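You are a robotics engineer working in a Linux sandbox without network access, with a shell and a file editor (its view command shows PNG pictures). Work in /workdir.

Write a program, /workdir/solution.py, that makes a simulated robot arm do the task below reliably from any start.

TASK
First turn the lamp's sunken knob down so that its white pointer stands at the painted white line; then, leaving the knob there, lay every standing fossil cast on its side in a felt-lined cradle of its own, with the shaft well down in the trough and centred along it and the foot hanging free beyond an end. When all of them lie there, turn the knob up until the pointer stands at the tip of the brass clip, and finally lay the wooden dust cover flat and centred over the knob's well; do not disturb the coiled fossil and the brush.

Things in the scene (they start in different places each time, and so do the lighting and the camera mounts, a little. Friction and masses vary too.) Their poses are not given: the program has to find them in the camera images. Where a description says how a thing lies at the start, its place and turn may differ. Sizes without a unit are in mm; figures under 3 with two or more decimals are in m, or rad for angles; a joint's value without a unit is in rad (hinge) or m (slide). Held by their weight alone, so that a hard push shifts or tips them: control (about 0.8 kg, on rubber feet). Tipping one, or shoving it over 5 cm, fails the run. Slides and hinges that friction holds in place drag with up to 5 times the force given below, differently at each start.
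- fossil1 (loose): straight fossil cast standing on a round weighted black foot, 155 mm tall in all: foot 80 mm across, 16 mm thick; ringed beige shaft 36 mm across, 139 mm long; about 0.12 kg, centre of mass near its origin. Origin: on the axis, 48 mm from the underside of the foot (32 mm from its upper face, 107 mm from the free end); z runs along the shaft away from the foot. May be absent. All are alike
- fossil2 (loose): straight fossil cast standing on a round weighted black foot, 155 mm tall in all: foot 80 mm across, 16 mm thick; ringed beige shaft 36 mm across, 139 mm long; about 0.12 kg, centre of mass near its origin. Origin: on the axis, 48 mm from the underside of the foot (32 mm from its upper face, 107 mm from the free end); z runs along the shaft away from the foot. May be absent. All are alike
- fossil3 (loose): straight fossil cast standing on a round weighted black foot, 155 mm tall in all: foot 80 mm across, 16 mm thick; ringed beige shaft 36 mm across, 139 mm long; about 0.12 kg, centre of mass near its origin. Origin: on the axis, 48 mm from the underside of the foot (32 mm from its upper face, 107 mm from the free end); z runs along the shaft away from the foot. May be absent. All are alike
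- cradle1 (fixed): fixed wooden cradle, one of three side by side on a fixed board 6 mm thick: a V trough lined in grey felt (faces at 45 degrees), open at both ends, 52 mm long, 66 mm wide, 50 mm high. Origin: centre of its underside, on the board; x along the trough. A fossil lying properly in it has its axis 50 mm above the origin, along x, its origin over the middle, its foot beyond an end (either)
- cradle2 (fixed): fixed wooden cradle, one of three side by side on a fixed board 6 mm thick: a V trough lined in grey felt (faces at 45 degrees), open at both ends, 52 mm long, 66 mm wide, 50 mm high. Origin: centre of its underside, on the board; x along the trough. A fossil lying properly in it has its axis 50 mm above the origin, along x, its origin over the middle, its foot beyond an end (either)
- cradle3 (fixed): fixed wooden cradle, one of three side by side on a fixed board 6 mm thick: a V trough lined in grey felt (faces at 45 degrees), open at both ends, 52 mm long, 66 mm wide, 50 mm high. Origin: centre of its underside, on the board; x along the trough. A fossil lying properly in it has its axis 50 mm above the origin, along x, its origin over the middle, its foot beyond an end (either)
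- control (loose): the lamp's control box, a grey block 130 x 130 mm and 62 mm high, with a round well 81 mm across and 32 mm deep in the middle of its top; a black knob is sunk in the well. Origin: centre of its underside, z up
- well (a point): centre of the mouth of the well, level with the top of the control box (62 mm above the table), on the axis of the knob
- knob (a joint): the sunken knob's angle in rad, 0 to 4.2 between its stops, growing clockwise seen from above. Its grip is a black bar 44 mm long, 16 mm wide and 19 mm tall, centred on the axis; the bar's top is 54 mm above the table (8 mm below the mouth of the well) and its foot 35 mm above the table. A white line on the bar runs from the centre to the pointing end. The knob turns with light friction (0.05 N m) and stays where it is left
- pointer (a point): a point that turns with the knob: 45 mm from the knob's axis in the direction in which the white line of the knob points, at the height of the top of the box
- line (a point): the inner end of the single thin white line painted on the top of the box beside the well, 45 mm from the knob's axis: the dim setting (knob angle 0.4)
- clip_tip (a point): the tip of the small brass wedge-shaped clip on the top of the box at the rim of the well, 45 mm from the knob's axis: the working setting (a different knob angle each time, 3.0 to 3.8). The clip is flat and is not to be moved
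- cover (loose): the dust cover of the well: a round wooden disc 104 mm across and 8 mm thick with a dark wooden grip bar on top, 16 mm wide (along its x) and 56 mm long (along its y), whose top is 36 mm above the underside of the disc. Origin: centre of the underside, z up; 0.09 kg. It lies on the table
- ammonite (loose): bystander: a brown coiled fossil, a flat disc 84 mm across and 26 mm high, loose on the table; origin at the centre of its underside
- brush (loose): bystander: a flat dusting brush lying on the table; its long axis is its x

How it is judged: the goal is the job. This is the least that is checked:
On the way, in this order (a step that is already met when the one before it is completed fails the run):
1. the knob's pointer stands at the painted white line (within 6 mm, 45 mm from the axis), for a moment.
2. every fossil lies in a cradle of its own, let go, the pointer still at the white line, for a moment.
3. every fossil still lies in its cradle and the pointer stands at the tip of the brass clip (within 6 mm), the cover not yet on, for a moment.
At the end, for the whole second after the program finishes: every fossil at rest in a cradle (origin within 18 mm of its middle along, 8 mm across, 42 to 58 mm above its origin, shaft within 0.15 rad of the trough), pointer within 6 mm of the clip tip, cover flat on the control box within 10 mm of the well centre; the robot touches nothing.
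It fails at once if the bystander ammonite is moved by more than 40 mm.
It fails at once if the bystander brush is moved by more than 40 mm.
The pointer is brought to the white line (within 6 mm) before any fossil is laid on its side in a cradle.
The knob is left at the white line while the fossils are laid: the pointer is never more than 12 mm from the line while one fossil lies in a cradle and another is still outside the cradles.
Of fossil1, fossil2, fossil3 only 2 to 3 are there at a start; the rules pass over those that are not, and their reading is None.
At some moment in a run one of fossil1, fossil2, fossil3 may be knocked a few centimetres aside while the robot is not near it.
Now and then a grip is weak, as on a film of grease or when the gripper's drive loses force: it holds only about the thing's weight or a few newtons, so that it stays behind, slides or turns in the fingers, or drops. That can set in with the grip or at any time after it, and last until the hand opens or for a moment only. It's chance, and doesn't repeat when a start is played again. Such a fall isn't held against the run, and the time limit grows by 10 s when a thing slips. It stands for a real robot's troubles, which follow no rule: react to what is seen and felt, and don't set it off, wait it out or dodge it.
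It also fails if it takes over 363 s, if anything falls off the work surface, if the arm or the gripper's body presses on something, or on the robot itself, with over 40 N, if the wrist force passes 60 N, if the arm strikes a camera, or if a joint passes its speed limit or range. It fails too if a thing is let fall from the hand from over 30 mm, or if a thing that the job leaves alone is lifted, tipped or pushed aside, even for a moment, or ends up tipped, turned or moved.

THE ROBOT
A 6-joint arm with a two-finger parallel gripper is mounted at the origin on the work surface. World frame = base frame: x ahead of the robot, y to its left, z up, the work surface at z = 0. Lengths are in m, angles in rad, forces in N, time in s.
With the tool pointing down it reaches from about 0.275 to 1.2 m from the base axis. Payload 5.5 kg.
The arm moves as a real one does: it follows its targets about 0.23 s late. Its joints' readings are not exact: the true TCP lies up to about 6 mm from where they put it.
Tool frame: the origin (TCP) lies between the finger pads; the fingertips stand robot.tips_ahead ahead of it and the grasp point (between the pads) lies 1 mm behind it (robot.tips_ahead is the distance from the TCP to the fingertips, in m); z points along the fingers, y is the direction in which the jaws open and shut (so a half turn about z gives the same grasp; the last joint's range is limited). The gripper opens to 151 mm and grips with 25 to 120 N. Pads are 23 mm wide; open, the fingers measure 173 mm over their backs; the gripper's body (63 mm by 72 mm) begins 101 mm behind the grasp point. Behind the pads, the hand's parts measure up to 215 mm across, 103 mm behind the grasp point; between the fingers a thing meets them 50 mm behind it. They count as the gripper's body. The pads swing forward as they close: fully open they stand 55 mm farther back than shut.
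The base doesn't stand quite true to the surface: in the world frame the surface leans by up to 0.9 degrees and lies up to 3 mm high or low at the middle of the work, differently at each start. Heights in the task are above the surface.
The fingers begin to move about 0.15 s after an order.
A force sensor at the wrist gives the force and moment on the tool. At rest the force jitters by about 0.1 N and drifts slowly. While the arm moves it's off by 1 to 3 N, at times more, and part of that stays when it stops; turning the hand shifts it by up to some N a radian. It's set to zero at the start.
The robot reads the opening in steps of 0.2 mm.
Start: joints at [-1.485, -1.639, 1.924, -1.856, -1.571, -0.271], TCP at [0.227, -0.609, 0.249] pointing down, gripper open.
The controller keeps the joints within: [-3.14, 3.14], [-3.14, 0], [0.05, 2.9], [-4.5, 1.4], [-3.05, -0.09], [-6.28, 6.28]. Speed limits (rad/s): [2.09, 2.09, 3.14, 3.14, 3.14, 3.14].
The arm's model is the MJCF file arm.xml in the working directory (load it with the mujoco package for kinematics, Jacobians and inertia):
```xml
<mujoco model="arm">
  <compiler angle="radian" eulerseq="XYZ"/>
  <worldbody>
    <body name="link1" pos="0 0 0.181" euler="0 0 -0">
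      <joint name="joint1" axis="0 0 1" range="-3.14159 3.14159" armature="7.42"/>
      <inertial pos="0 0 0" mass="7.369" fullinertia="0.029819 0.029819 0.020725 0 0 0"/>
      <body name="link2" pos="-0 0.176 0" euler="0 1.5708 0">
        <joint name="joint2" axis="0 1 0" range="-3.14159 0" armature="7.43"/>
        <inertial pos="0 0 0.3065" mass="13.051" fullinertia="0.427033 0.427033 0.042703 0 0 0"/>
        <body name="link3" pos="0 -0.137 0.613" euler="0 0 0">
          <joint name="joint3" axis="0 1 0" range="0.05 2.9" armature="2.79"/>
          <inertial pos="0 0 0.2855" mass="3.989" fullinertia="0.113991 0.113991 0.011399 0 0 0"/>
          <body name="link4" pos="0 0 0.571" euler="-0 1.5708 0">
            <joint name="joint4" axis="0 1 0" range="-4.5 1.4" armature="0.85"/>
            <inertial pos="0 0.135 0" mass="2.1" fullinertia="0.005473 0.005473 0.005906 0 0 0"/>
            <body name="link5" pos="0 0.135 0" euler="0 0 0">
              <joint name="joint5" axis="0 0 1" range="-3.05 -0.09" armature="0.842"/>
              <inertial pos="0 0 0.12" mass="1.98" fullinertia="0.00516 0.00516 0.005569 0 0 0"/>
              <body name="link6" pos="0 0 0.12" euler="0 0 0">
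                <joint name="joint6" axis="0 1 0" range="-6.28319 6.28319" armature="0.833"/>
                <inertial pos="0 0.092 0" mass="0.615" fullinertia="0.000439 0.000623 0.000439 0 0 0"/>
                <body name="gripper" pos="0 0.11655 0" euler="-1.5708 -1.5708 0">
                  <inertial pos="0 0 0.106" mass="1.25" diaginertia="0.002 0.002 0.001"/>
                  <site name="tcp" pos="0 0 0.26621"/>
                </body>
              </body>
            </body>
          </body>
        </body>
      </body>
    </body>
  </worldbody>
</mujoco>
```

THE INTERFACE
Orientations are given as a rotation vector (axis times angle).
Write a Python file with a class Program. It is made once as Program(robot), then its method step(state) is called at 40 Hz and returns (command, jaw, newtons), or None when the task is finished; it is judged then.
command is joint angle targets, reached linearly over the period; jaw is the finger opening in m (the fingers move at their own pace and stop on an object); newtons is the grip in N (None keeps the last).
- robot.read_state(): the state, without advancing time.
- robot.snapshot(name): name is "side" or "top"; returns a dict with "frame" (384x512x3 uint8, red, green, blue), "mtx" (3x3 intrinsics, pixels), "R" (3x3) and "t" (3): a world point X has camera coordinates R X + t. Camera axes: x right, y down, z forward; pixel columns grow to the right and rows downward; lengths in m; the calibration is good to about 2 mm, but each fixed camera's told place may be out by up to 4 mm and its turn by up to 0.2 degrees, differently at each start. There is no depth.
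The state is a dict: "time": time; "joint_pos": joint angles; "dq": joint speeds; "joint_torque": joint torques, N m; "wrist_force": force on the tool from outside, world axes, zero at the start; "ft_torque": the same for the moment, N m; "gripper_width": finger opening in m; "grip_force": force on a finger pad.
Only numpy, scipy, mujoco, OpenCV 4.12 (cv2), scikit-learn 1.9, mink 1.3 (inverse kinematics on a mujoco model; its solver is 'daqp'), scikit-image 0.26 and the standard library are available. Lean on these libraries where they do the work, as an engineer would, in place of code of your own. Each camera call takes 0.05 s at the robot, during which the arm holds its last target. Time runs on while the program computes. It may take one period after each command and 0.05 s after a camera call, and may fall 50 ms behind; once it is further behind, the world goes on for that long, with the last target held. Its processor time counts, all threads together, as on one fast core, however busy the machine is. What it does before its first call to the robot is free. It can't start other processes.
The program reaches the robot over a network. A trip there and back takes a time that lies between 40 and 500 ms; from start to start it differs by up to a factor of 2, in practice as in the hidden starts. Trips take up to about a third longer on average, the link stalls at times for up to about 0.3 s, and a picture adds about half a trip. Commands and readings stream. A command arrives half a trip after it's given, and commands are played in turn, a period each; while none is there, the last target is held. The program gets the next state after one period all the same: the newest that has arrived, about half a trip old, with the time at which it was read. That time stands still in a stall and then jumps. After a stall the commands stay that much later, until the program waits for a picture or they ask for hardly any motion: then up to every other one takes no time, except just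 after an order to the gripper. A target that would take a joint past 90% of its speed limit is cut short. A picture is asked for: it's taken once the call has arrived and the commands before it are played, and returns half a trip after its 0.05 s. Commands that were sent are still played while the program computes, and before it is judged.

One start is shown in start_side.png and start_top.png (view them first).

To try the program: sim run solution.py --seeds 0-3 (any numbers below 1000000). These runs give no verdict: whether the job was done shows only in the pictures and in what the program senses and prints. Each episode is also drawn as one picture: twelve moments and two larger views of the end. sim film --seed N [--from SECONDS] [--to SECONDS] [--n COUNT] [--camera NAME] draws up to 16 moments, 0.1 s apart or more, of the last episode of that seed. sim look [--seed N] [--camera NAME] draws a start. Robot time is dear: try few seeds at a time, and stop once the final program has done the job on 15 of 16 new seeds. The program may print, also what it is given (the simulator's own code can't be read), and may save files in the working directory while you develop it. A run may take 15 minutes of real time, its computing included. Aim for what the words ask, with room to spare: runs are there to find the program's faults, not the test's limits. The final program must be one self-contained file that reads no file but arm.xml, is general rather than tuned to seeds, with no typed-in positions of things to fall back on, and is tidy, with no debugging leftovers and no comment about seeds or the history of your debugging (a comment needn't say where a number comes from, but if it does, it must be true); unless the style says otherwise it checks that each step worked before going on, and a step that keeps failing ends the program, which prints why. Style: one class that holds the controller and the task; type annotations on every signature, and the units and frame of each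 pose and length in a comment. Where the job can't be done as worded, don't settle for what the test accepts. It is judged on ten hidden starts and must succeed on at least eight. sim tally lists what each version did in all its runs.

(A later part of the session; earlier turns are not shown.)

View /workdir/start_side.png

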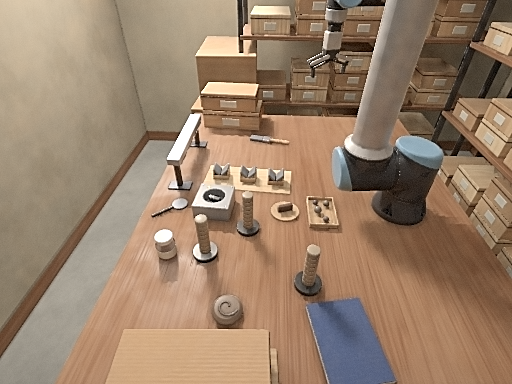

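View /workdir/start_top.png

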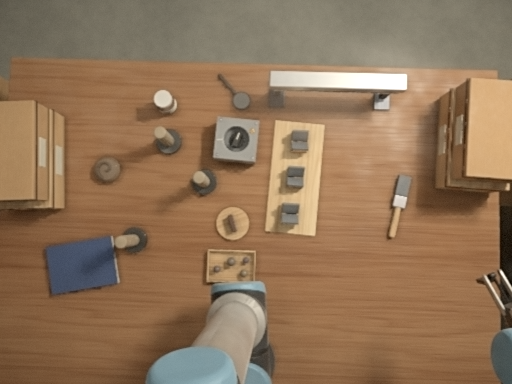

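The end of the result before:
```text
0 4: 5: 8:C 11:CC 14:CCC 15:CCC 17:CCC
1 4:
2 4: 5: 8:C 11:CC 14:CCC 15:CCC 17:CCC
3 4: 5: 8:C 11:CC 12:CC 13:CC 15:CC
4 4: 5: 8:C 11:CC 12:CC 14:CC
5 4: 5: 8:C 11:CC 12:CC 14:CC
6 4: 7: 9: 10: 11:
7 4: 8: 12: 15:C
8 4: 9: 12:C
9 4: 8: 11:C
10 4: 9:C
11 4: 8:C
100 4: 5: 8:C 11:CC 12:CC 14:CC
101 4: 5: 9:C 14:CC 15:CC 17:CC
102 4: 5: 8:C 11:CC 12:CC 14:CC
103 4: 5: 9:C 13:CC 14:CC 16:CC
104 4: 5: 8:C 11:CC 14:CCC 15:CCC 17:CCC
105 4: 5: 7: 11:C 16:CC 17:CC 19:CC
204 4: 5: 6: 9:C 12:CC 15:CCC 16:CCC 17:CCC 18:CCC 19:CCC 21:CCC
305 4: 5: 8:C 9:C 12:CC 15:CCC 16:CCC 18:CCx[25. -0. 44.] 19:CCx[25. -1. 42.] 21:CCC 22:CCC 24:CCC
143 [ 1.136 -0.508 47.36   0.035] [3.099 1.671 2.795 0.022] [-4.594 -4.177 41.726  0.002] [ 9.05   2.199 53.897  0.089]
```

```bash
cd /workdir && md5sum solution.py && sim run solution.py --seeds 400-405
```

```text
a474b98f3453c3f5f6c9b63f354a91eb  solution.py
seed 400: ran (195.82 s, 14.85 s of it while the program computed)
  peaks (forces smoothed over 0.04 s; joint_speed as a share of its limit): {'wrist_N': 19.71, 'joint_speed': 0.51}
  printed:
    Done.
seed 401: ran (161.62 s, 12.9 s of it while the program computed)
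  peaks (forces smoothed over 0.04 s; joint_speed as a share of its limit): {'wrist_N': 27.99, 'joint_speed': 0.5}
  printed:
    Done.
seed 402: ran (202.82 s, 14.97 s of it while the program computed)
  peaks (forces smoothed over 0.04 s; joint_speed as a share of its limit): {'wrist_N': 35.17, 'joint_speed': 0.5}
  printed:
    Done.
seed 403: ran (177.45 s, 14.32 s of it while the program computed)
  peaks (forces smoothed over 0.04 s; joint_speed as a share of its limit): {'wrist_N': 20.77, 'joint_speed': 0.51}
  printed:
    144 s, laying the cover: the thing slipped out of the fingers
    Done.
seed 404: ran (196.66 s, 14.95 s of it while the program computed)
  peaks (forces smoothed over 0.04 s; joint_speed as a share of its limit): {'wrist_N': 27.15, 'joint_speed': 0.49}
  printed:
    Done.
seed 405: ran (170.22 s, 13.56 s of it while the program computed)
  peaks (forces smoothed over 0.04 s; joint_speed as a share of its limit): {'wrist_N': 23.87, 'joint_speed': 0.5}
  printed:
    Done.
seed 400 drawn, picture: /workdir/pics/film_95_400.png
seed 401 drawn, picture: /workdir/pics/film_95_401.png
seed 402 drawn, picture: /workdir/pics/film_95_402.png
seed 403 drawn, picture: /workdir/pics/film_95_403.png
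seed 404 drawn, picture: /workdir/pics/film_95_404.png
seed 405 drawn, picture: /workdir/pics/film_95_405.png
6 run
```

```bash
cd /workdir && sim run solution.py --seeds 406-410
```

```text
seed 406: ran (180.93 s, 15.44 s of it while the program computed)
  peaks (forces smoothed over 0.04 s; joint_speed as a share of its limit): {'wrist_N': 26.7, 'joint_speed': 0.49}
  printed:
    85 s, laying the fossils: the fingers closed to 35 mm with 15 N
    Done.
seed 407: ran (200.12 s, 15.17 s of it while the program computed)
  peaks (forces smoothed over 0.04 s; joint_speed as a share of its limit): {'wrist_N': 21.39, 'joint_speed': 0.48}
  printed:
    Done.
seed 408: ran (200.48 s, 15.55 s of it while the program computed)
  peaks (forces smoothed over 0.04 s; joint_speed as a share of its limit): {'wrist_N': 23.01, 'joint_speed': 0.5}
  printed:
    85 s, laying the fossils: the fingers closed to 36 mm with 4 N
    165 s, laying the cover: the thing slipped out of the fingers
    Done.
seed 409: ran (197.58 s, 14.57 s of it while the program computed)
  peaks (forces smoothed over 0.04 s; joint_speed as a share of its limit): {'wrist_N': 27.84, 'joint_speed': 0.51}
  printed:
    Done.
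seed 410: ran (161.27 s, 12.83 s of it while the program computed)
  peaks (forces smoothed over 0.04 s; joint_speed as a share of its limit): {'wrist_N': 21.87, 'joint_speed': 0.51}
  printed:
    Done.
seed 406 drawn, picture: /workdir/pics/film_100_406.png
seed 407 drawn, picture: /workdir/pics/film_100_407.png
seed 408 drawn, picture: /workdir/pics/film_100_408.png
seed 409 drawn, picture: /workdir/pics/film_100_409.png
seed 410 drawn, picture: /workdir/pics/film_100_410.png
5 run
```

```bash
cd /workdir && sim run solution.py --seeds 411-415; sim tally | tail -8
```

```text
seed 411: ran (172.9 s, 12.92 s of it while the program computed)
  peaks (forces smoothed over 0.04 s; joint_speed as a share of its limit): {'wrist_N': 24.04, 'joint_speed': 0.52}
  printed:
    Done.
seed 412: ran (171.55 s, 16.77 s of it while the program computed)
  peaks (forces smoothed over 0.04 s; joint_speed as a share of its limit): {'wrist_N': 30.28, 'joint_speed': 0.51}
  printed:
    15 s, finding the things: fewer than two fossils are to be seen
    Done.
seed 413: ran (167.3 s, 13.07 s of it while the program computed)
  peaks (forces smoothed over 0.04 s; joint_speed as a share of its limit): {'wrist_N': 28.75, 'joint_speed': 0.51}
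  printed:
    Done.
seed 414: ran (203.15 s, 14.74 s of it while the program computed)
  peaks (forces smoothed over 0.04 s; joint_speed as a share of its limit): {'wrist_N': 24.18, 'joint_speed': 0.51}
  printed:
    Done.
seed 415: ran (232.6 s, 17.8 s of it while the program computed)
  peaks (forces smoothed over 0.04 s; joint_speed as a share of its limit): {'wrist_N': 20.15, 'joint_speed': 0.51}
  printed:
    87 s, laying the fossils: the fingers closed to 36 mm with 5 N
    139 s, laying the fossils: the fingers closed to 36 mm with 9 N
    Done.
seed 411 drawn, picture: /workdir/pics/film_105_411.png
seed 412 drawn, picture: /workdir/pics/film_105_412.png
seed 413 drawn, picture: /workdir/pics/film_105_413.png
seed 414 drawn, picture: /workdir/pics/film_105_414.png
seed 415 drawn, picture: /workdir/pics/film_105_415.png
5 run
version 11, dev/dbg.py: 6 runs, on seeds 100-105; peak wrist force 33 N, highest fall 19 mm, largest shift of a thing to be left alone 0 mm
version 12, dev/dbg.py: 3 runs, on seeds 100,102,104; peak wrist force 28 N, highest fall 0 mm, largest shift of a thing to be left alone 0 mm
version 13, solution.py: 10 runs, on seeds 200-209; peak wrist force 33 N, highest fall 45 mm, largest shift of a thing to be left alone 1 mm
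version 14, dev/dbg.py: 1 runs, on seeds 204; peak wrist force 28 N, highest fall 0 mm, largest shift of a thing to be left alone 0 mm
version 15, dev/dbg.py: 3 runs, on seeds 7-9; peak wrist force 13 N, highest fall 0 mm, largest shift of a thing to be left alone 0 mm
version 16, solution.py: 6 runs, on seeds 300-305; peak wrist force 30 N, highest fall 0 mm, largest shift of a thing to be left alone 0 mm
version 17, dev/dbg.py: 1 runs, on seeds 305; peak wrist force 23 N, highest fall 1 mm, largest shift of a thing to be left alone 0 mm
version 18, solution.py as it stands: 16 runs, on seeds 400-415; peak wrist force 35 N, highest fall 46 mm, largest shift of a thing to be left alone 0 mm
```

```bash
cd /workdir && python - <<'P'
import cv2,numpy as np,glob
for n,rng in enumerate((range(400,408),range(408,416))):
    ims=[]
    for s in rng:
        i=cv2.imread(glob.glob(f'pics/film_*_{s}.png')[0])[675:,:600][100:350,60:520]
        i=cv2.resize(i,None,fx=1.7,fy=1.7,interpolation=cv2.INTER_CUBIC); cv2.putText(i,str(s),(5,25),0,.8,(0,255,255),2); ims.append(i)
    cv2.imwrite(f'pics/e{n}.png',np.vstack([np.hstack(ims[k:k+2]) for k in range(0,8,2)]))
P
sim film --seed 403 --from 140 --to 145 --n 12 --camera side; sim film --seed 408 --from 161 --to 166 --n 12 --camera side; sim film --seed 412 --from 12 --to 20 --n 8 --camera top
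```

View /workdir/pics/e0.png

View /workdir/pics/e1.png

```text
picture: /workdir/pics/part_2_403.png
picture: /workdir/pics/part_3_408.png
picture: /workdir/pics/part_4_412.png
```

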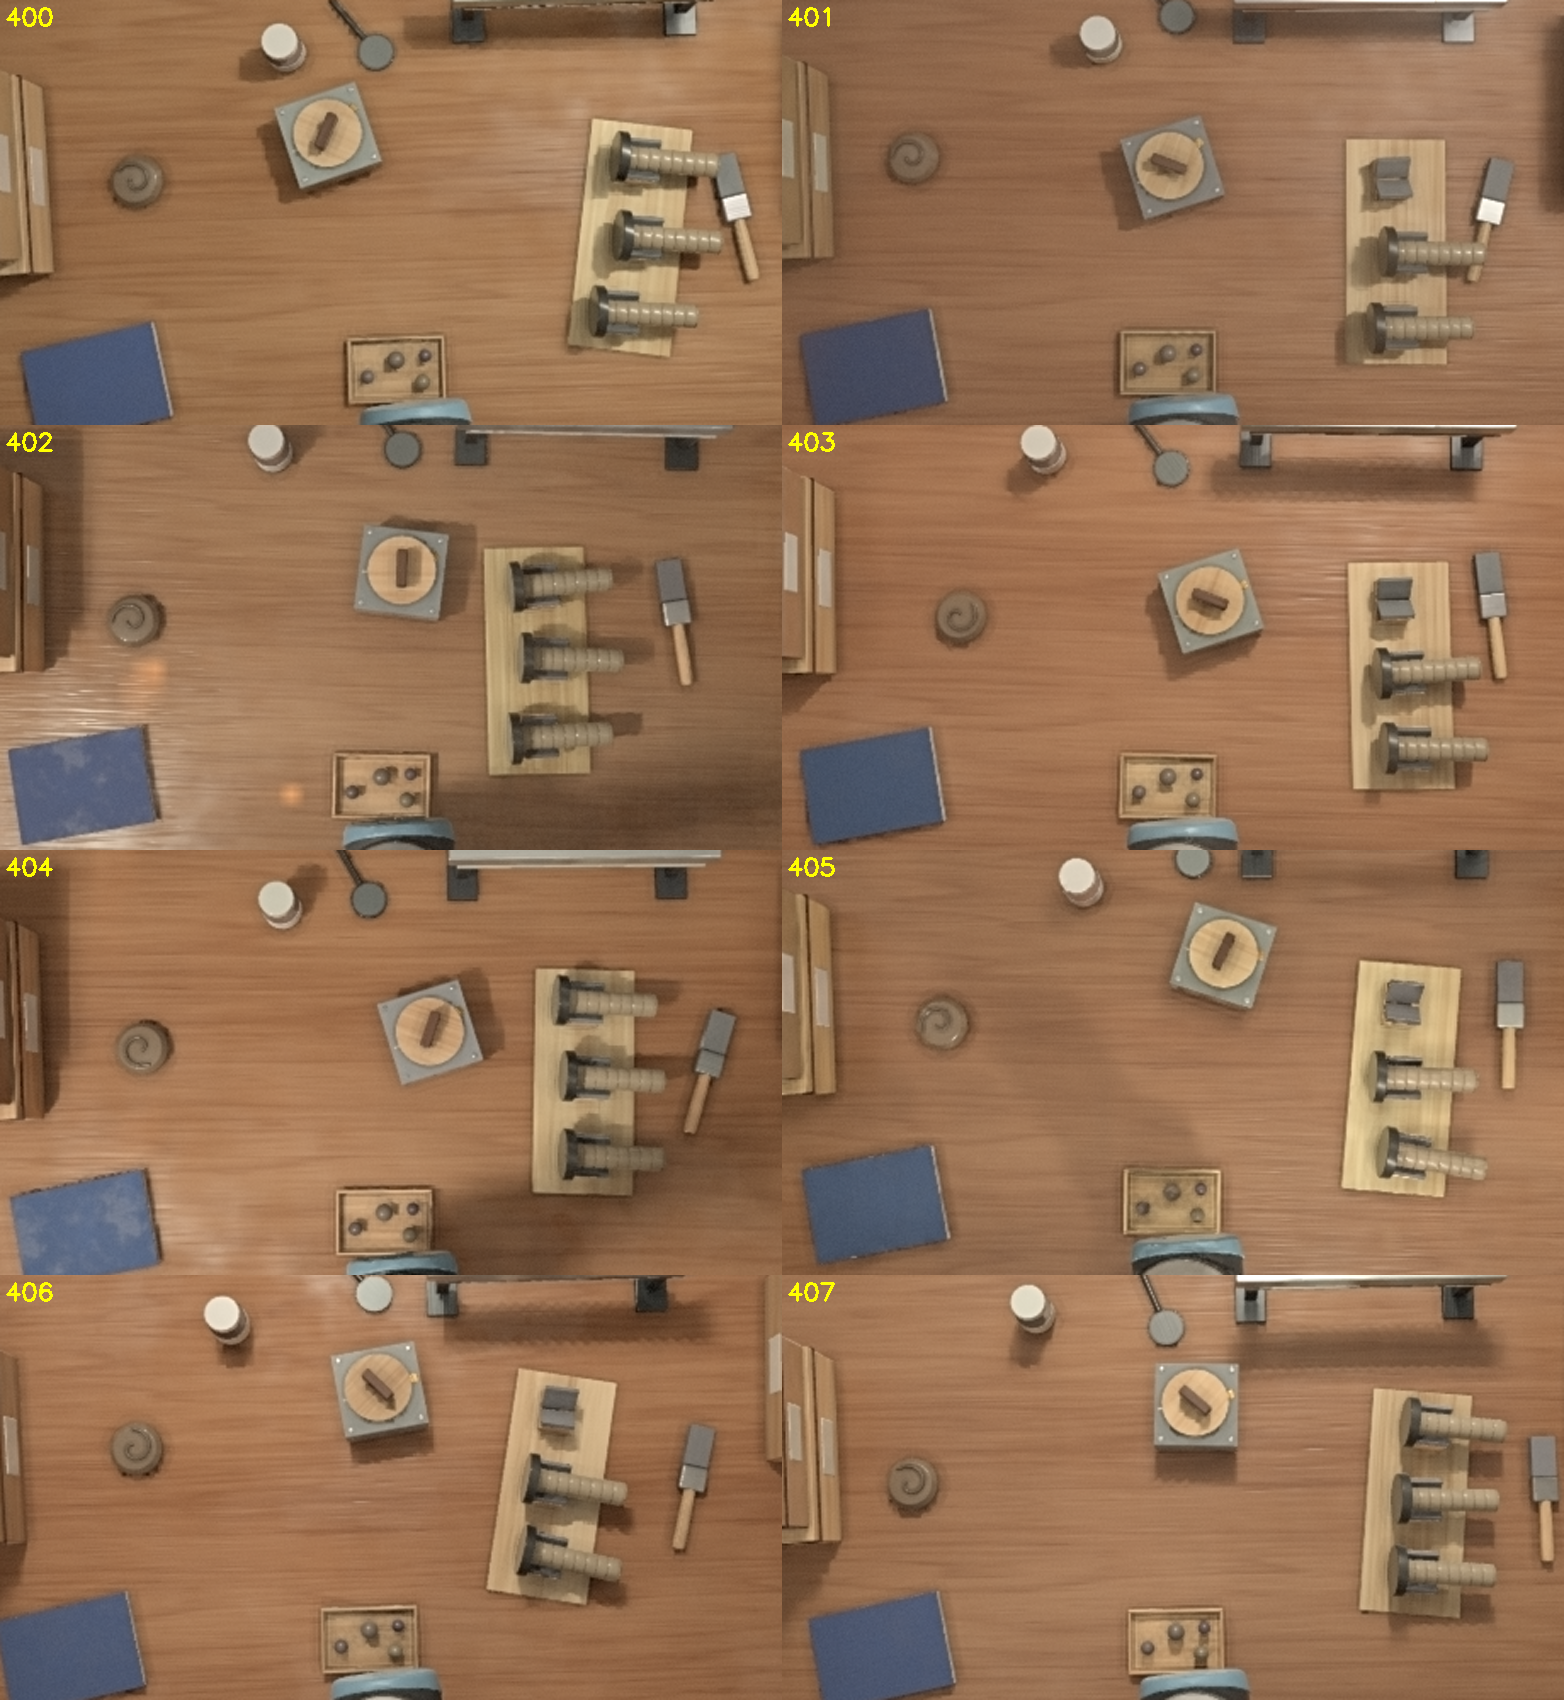

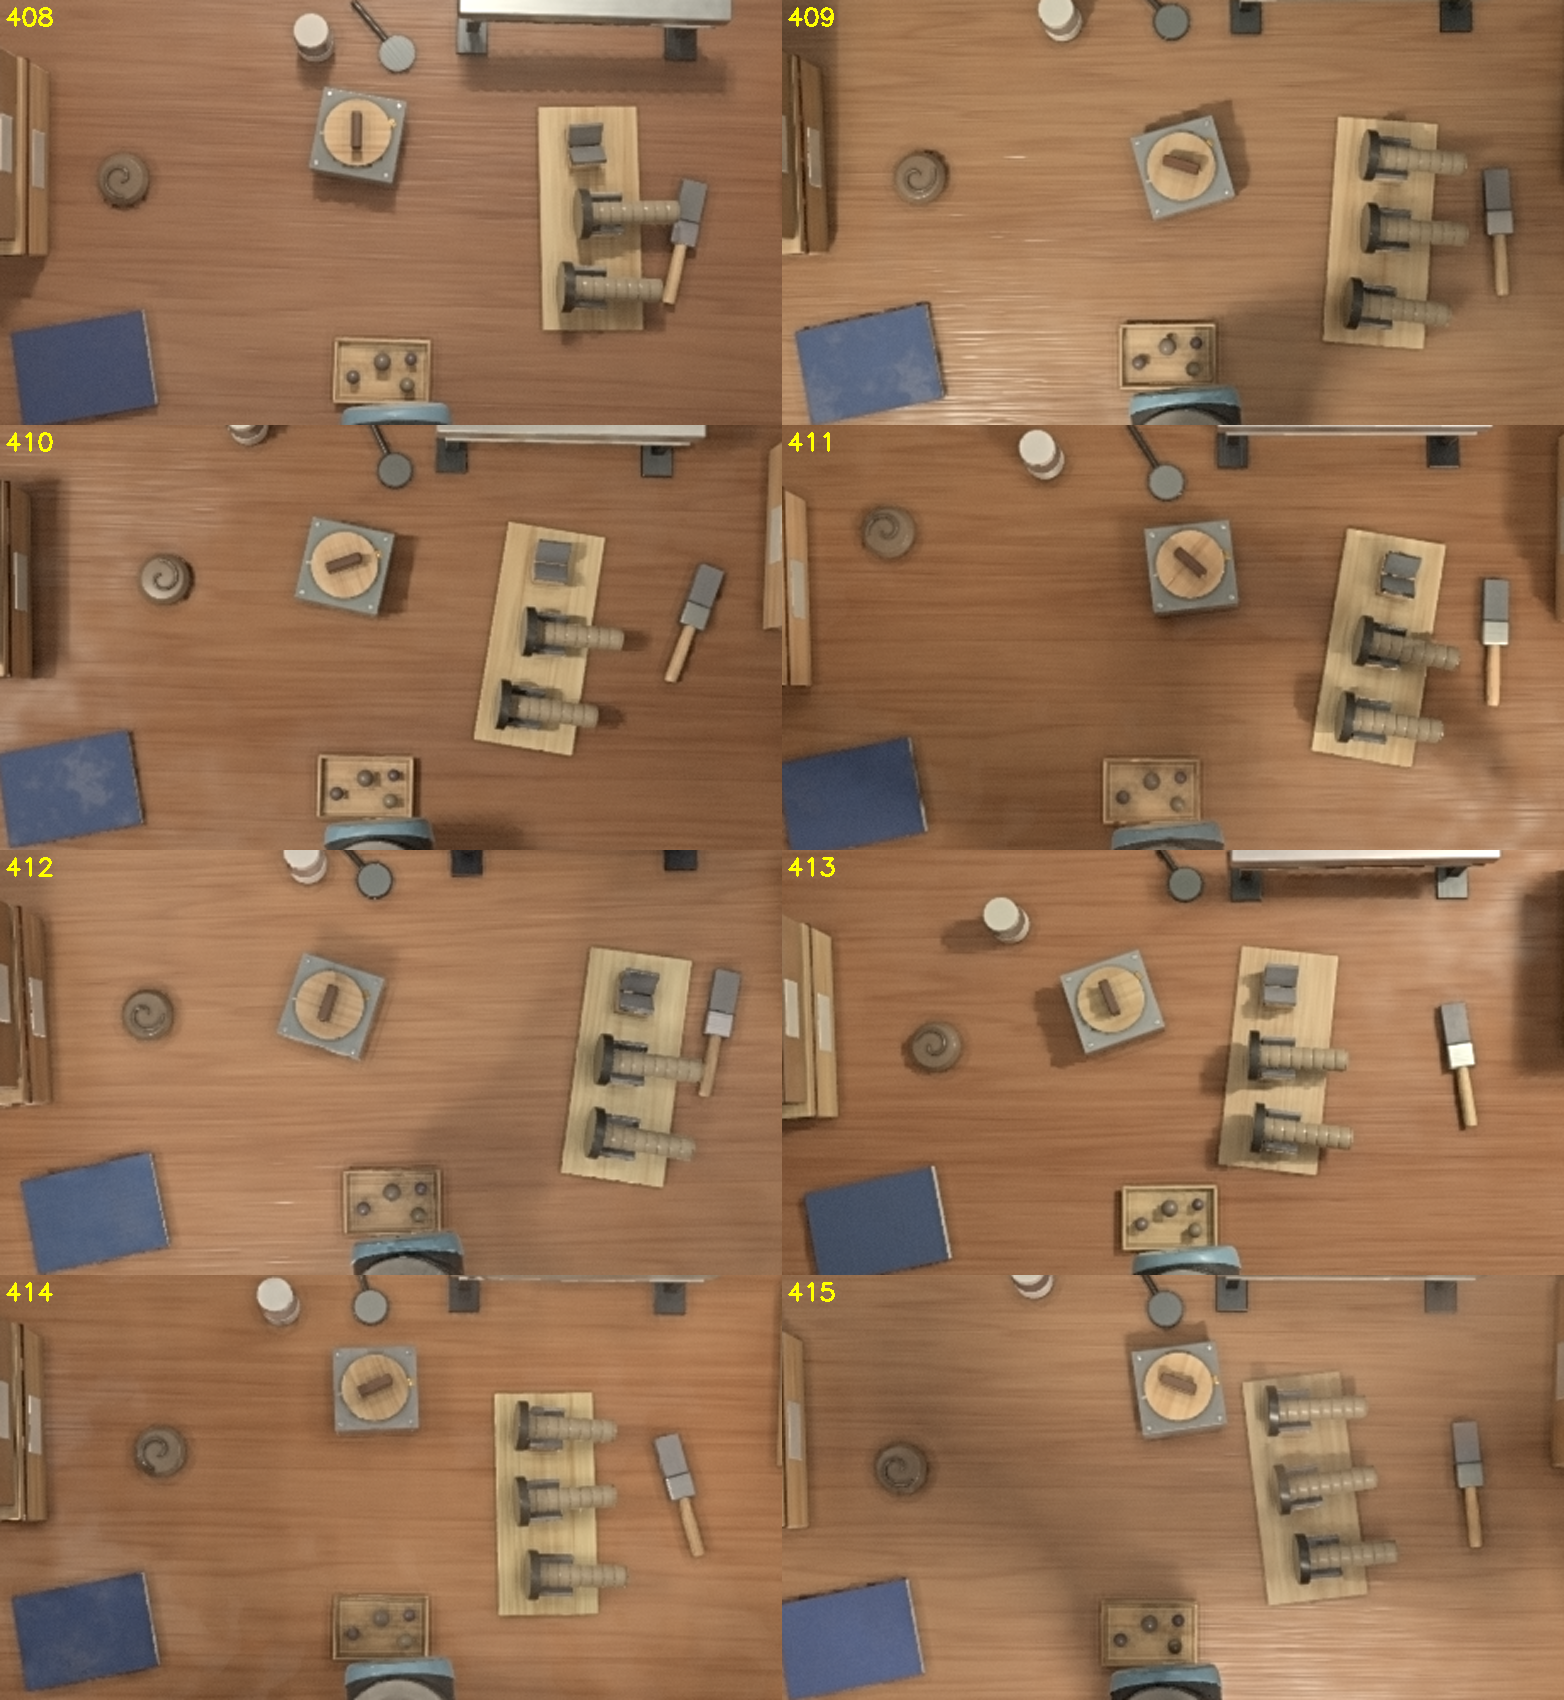

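View /workdir/pics/part_2_403.png

View /workdir/pics/part_3_408.png

View /workdir/pics/part_4_412.png

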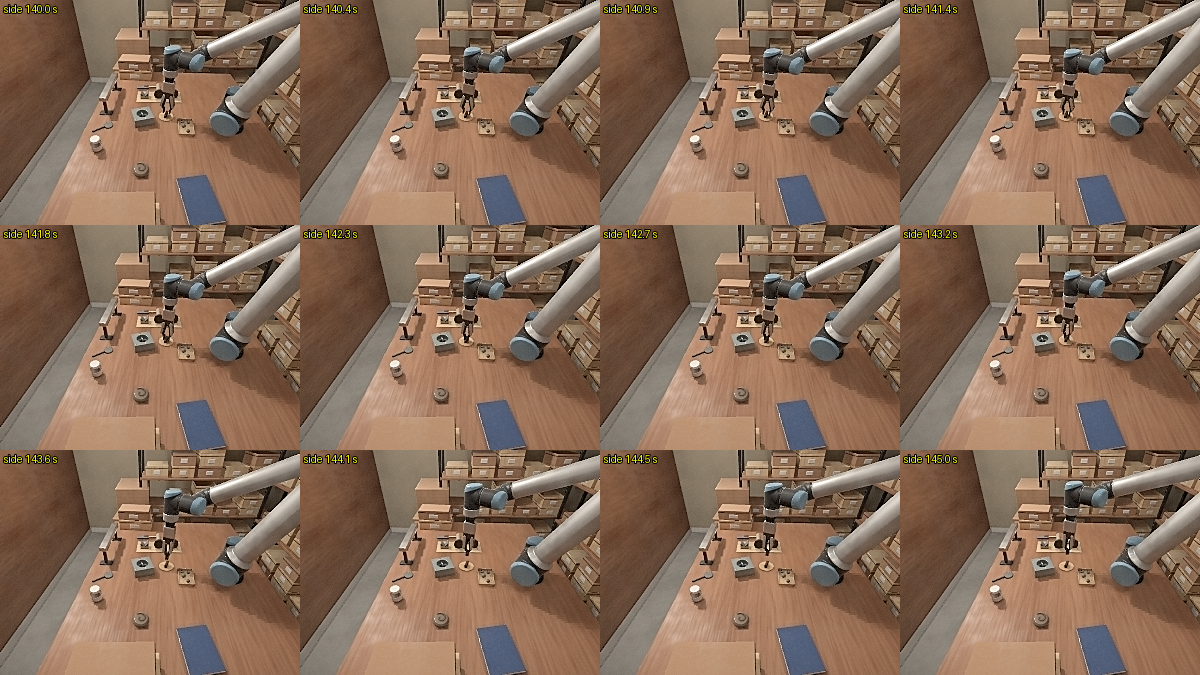

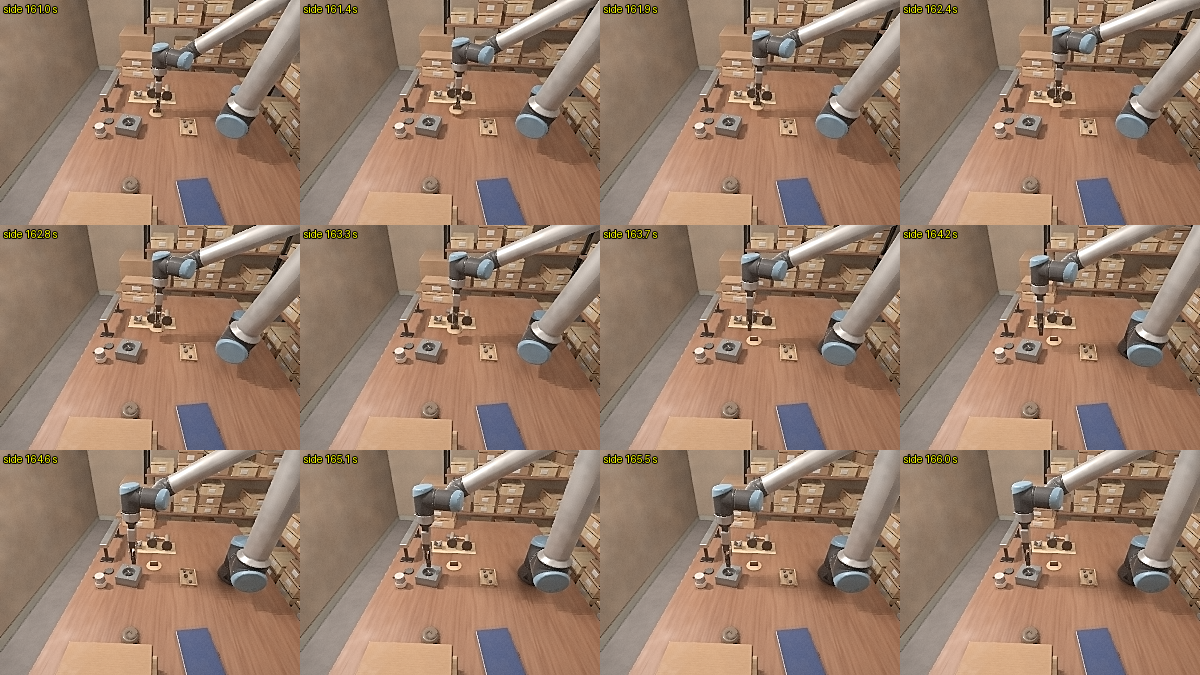

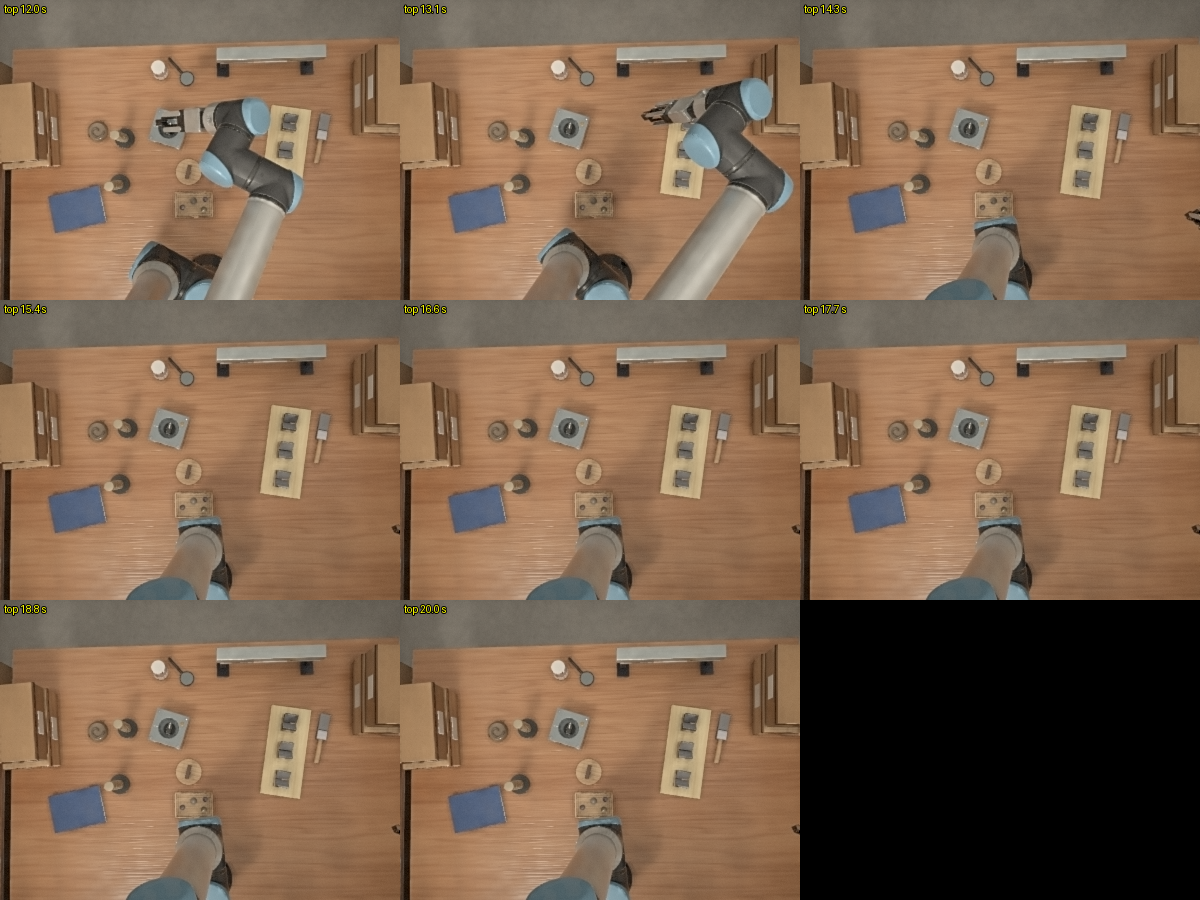

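```bash
cd /workdir && md5sum solution.py && awk 'length>120' solution.py | wc -l && grep -n -i -E "seed|debug|pickle|open\(" solution.py; sim tally | tail -1
```

```text
a474b98f3453c3f5f6c9b63f354a91eb  solution.py
0
version 18, solution.py as it stands: 16 runs, on seeds 400-415; peak wrist force 35 N, highest fall 46 mm, largest shift of a thing to be left alone 0 mm
```

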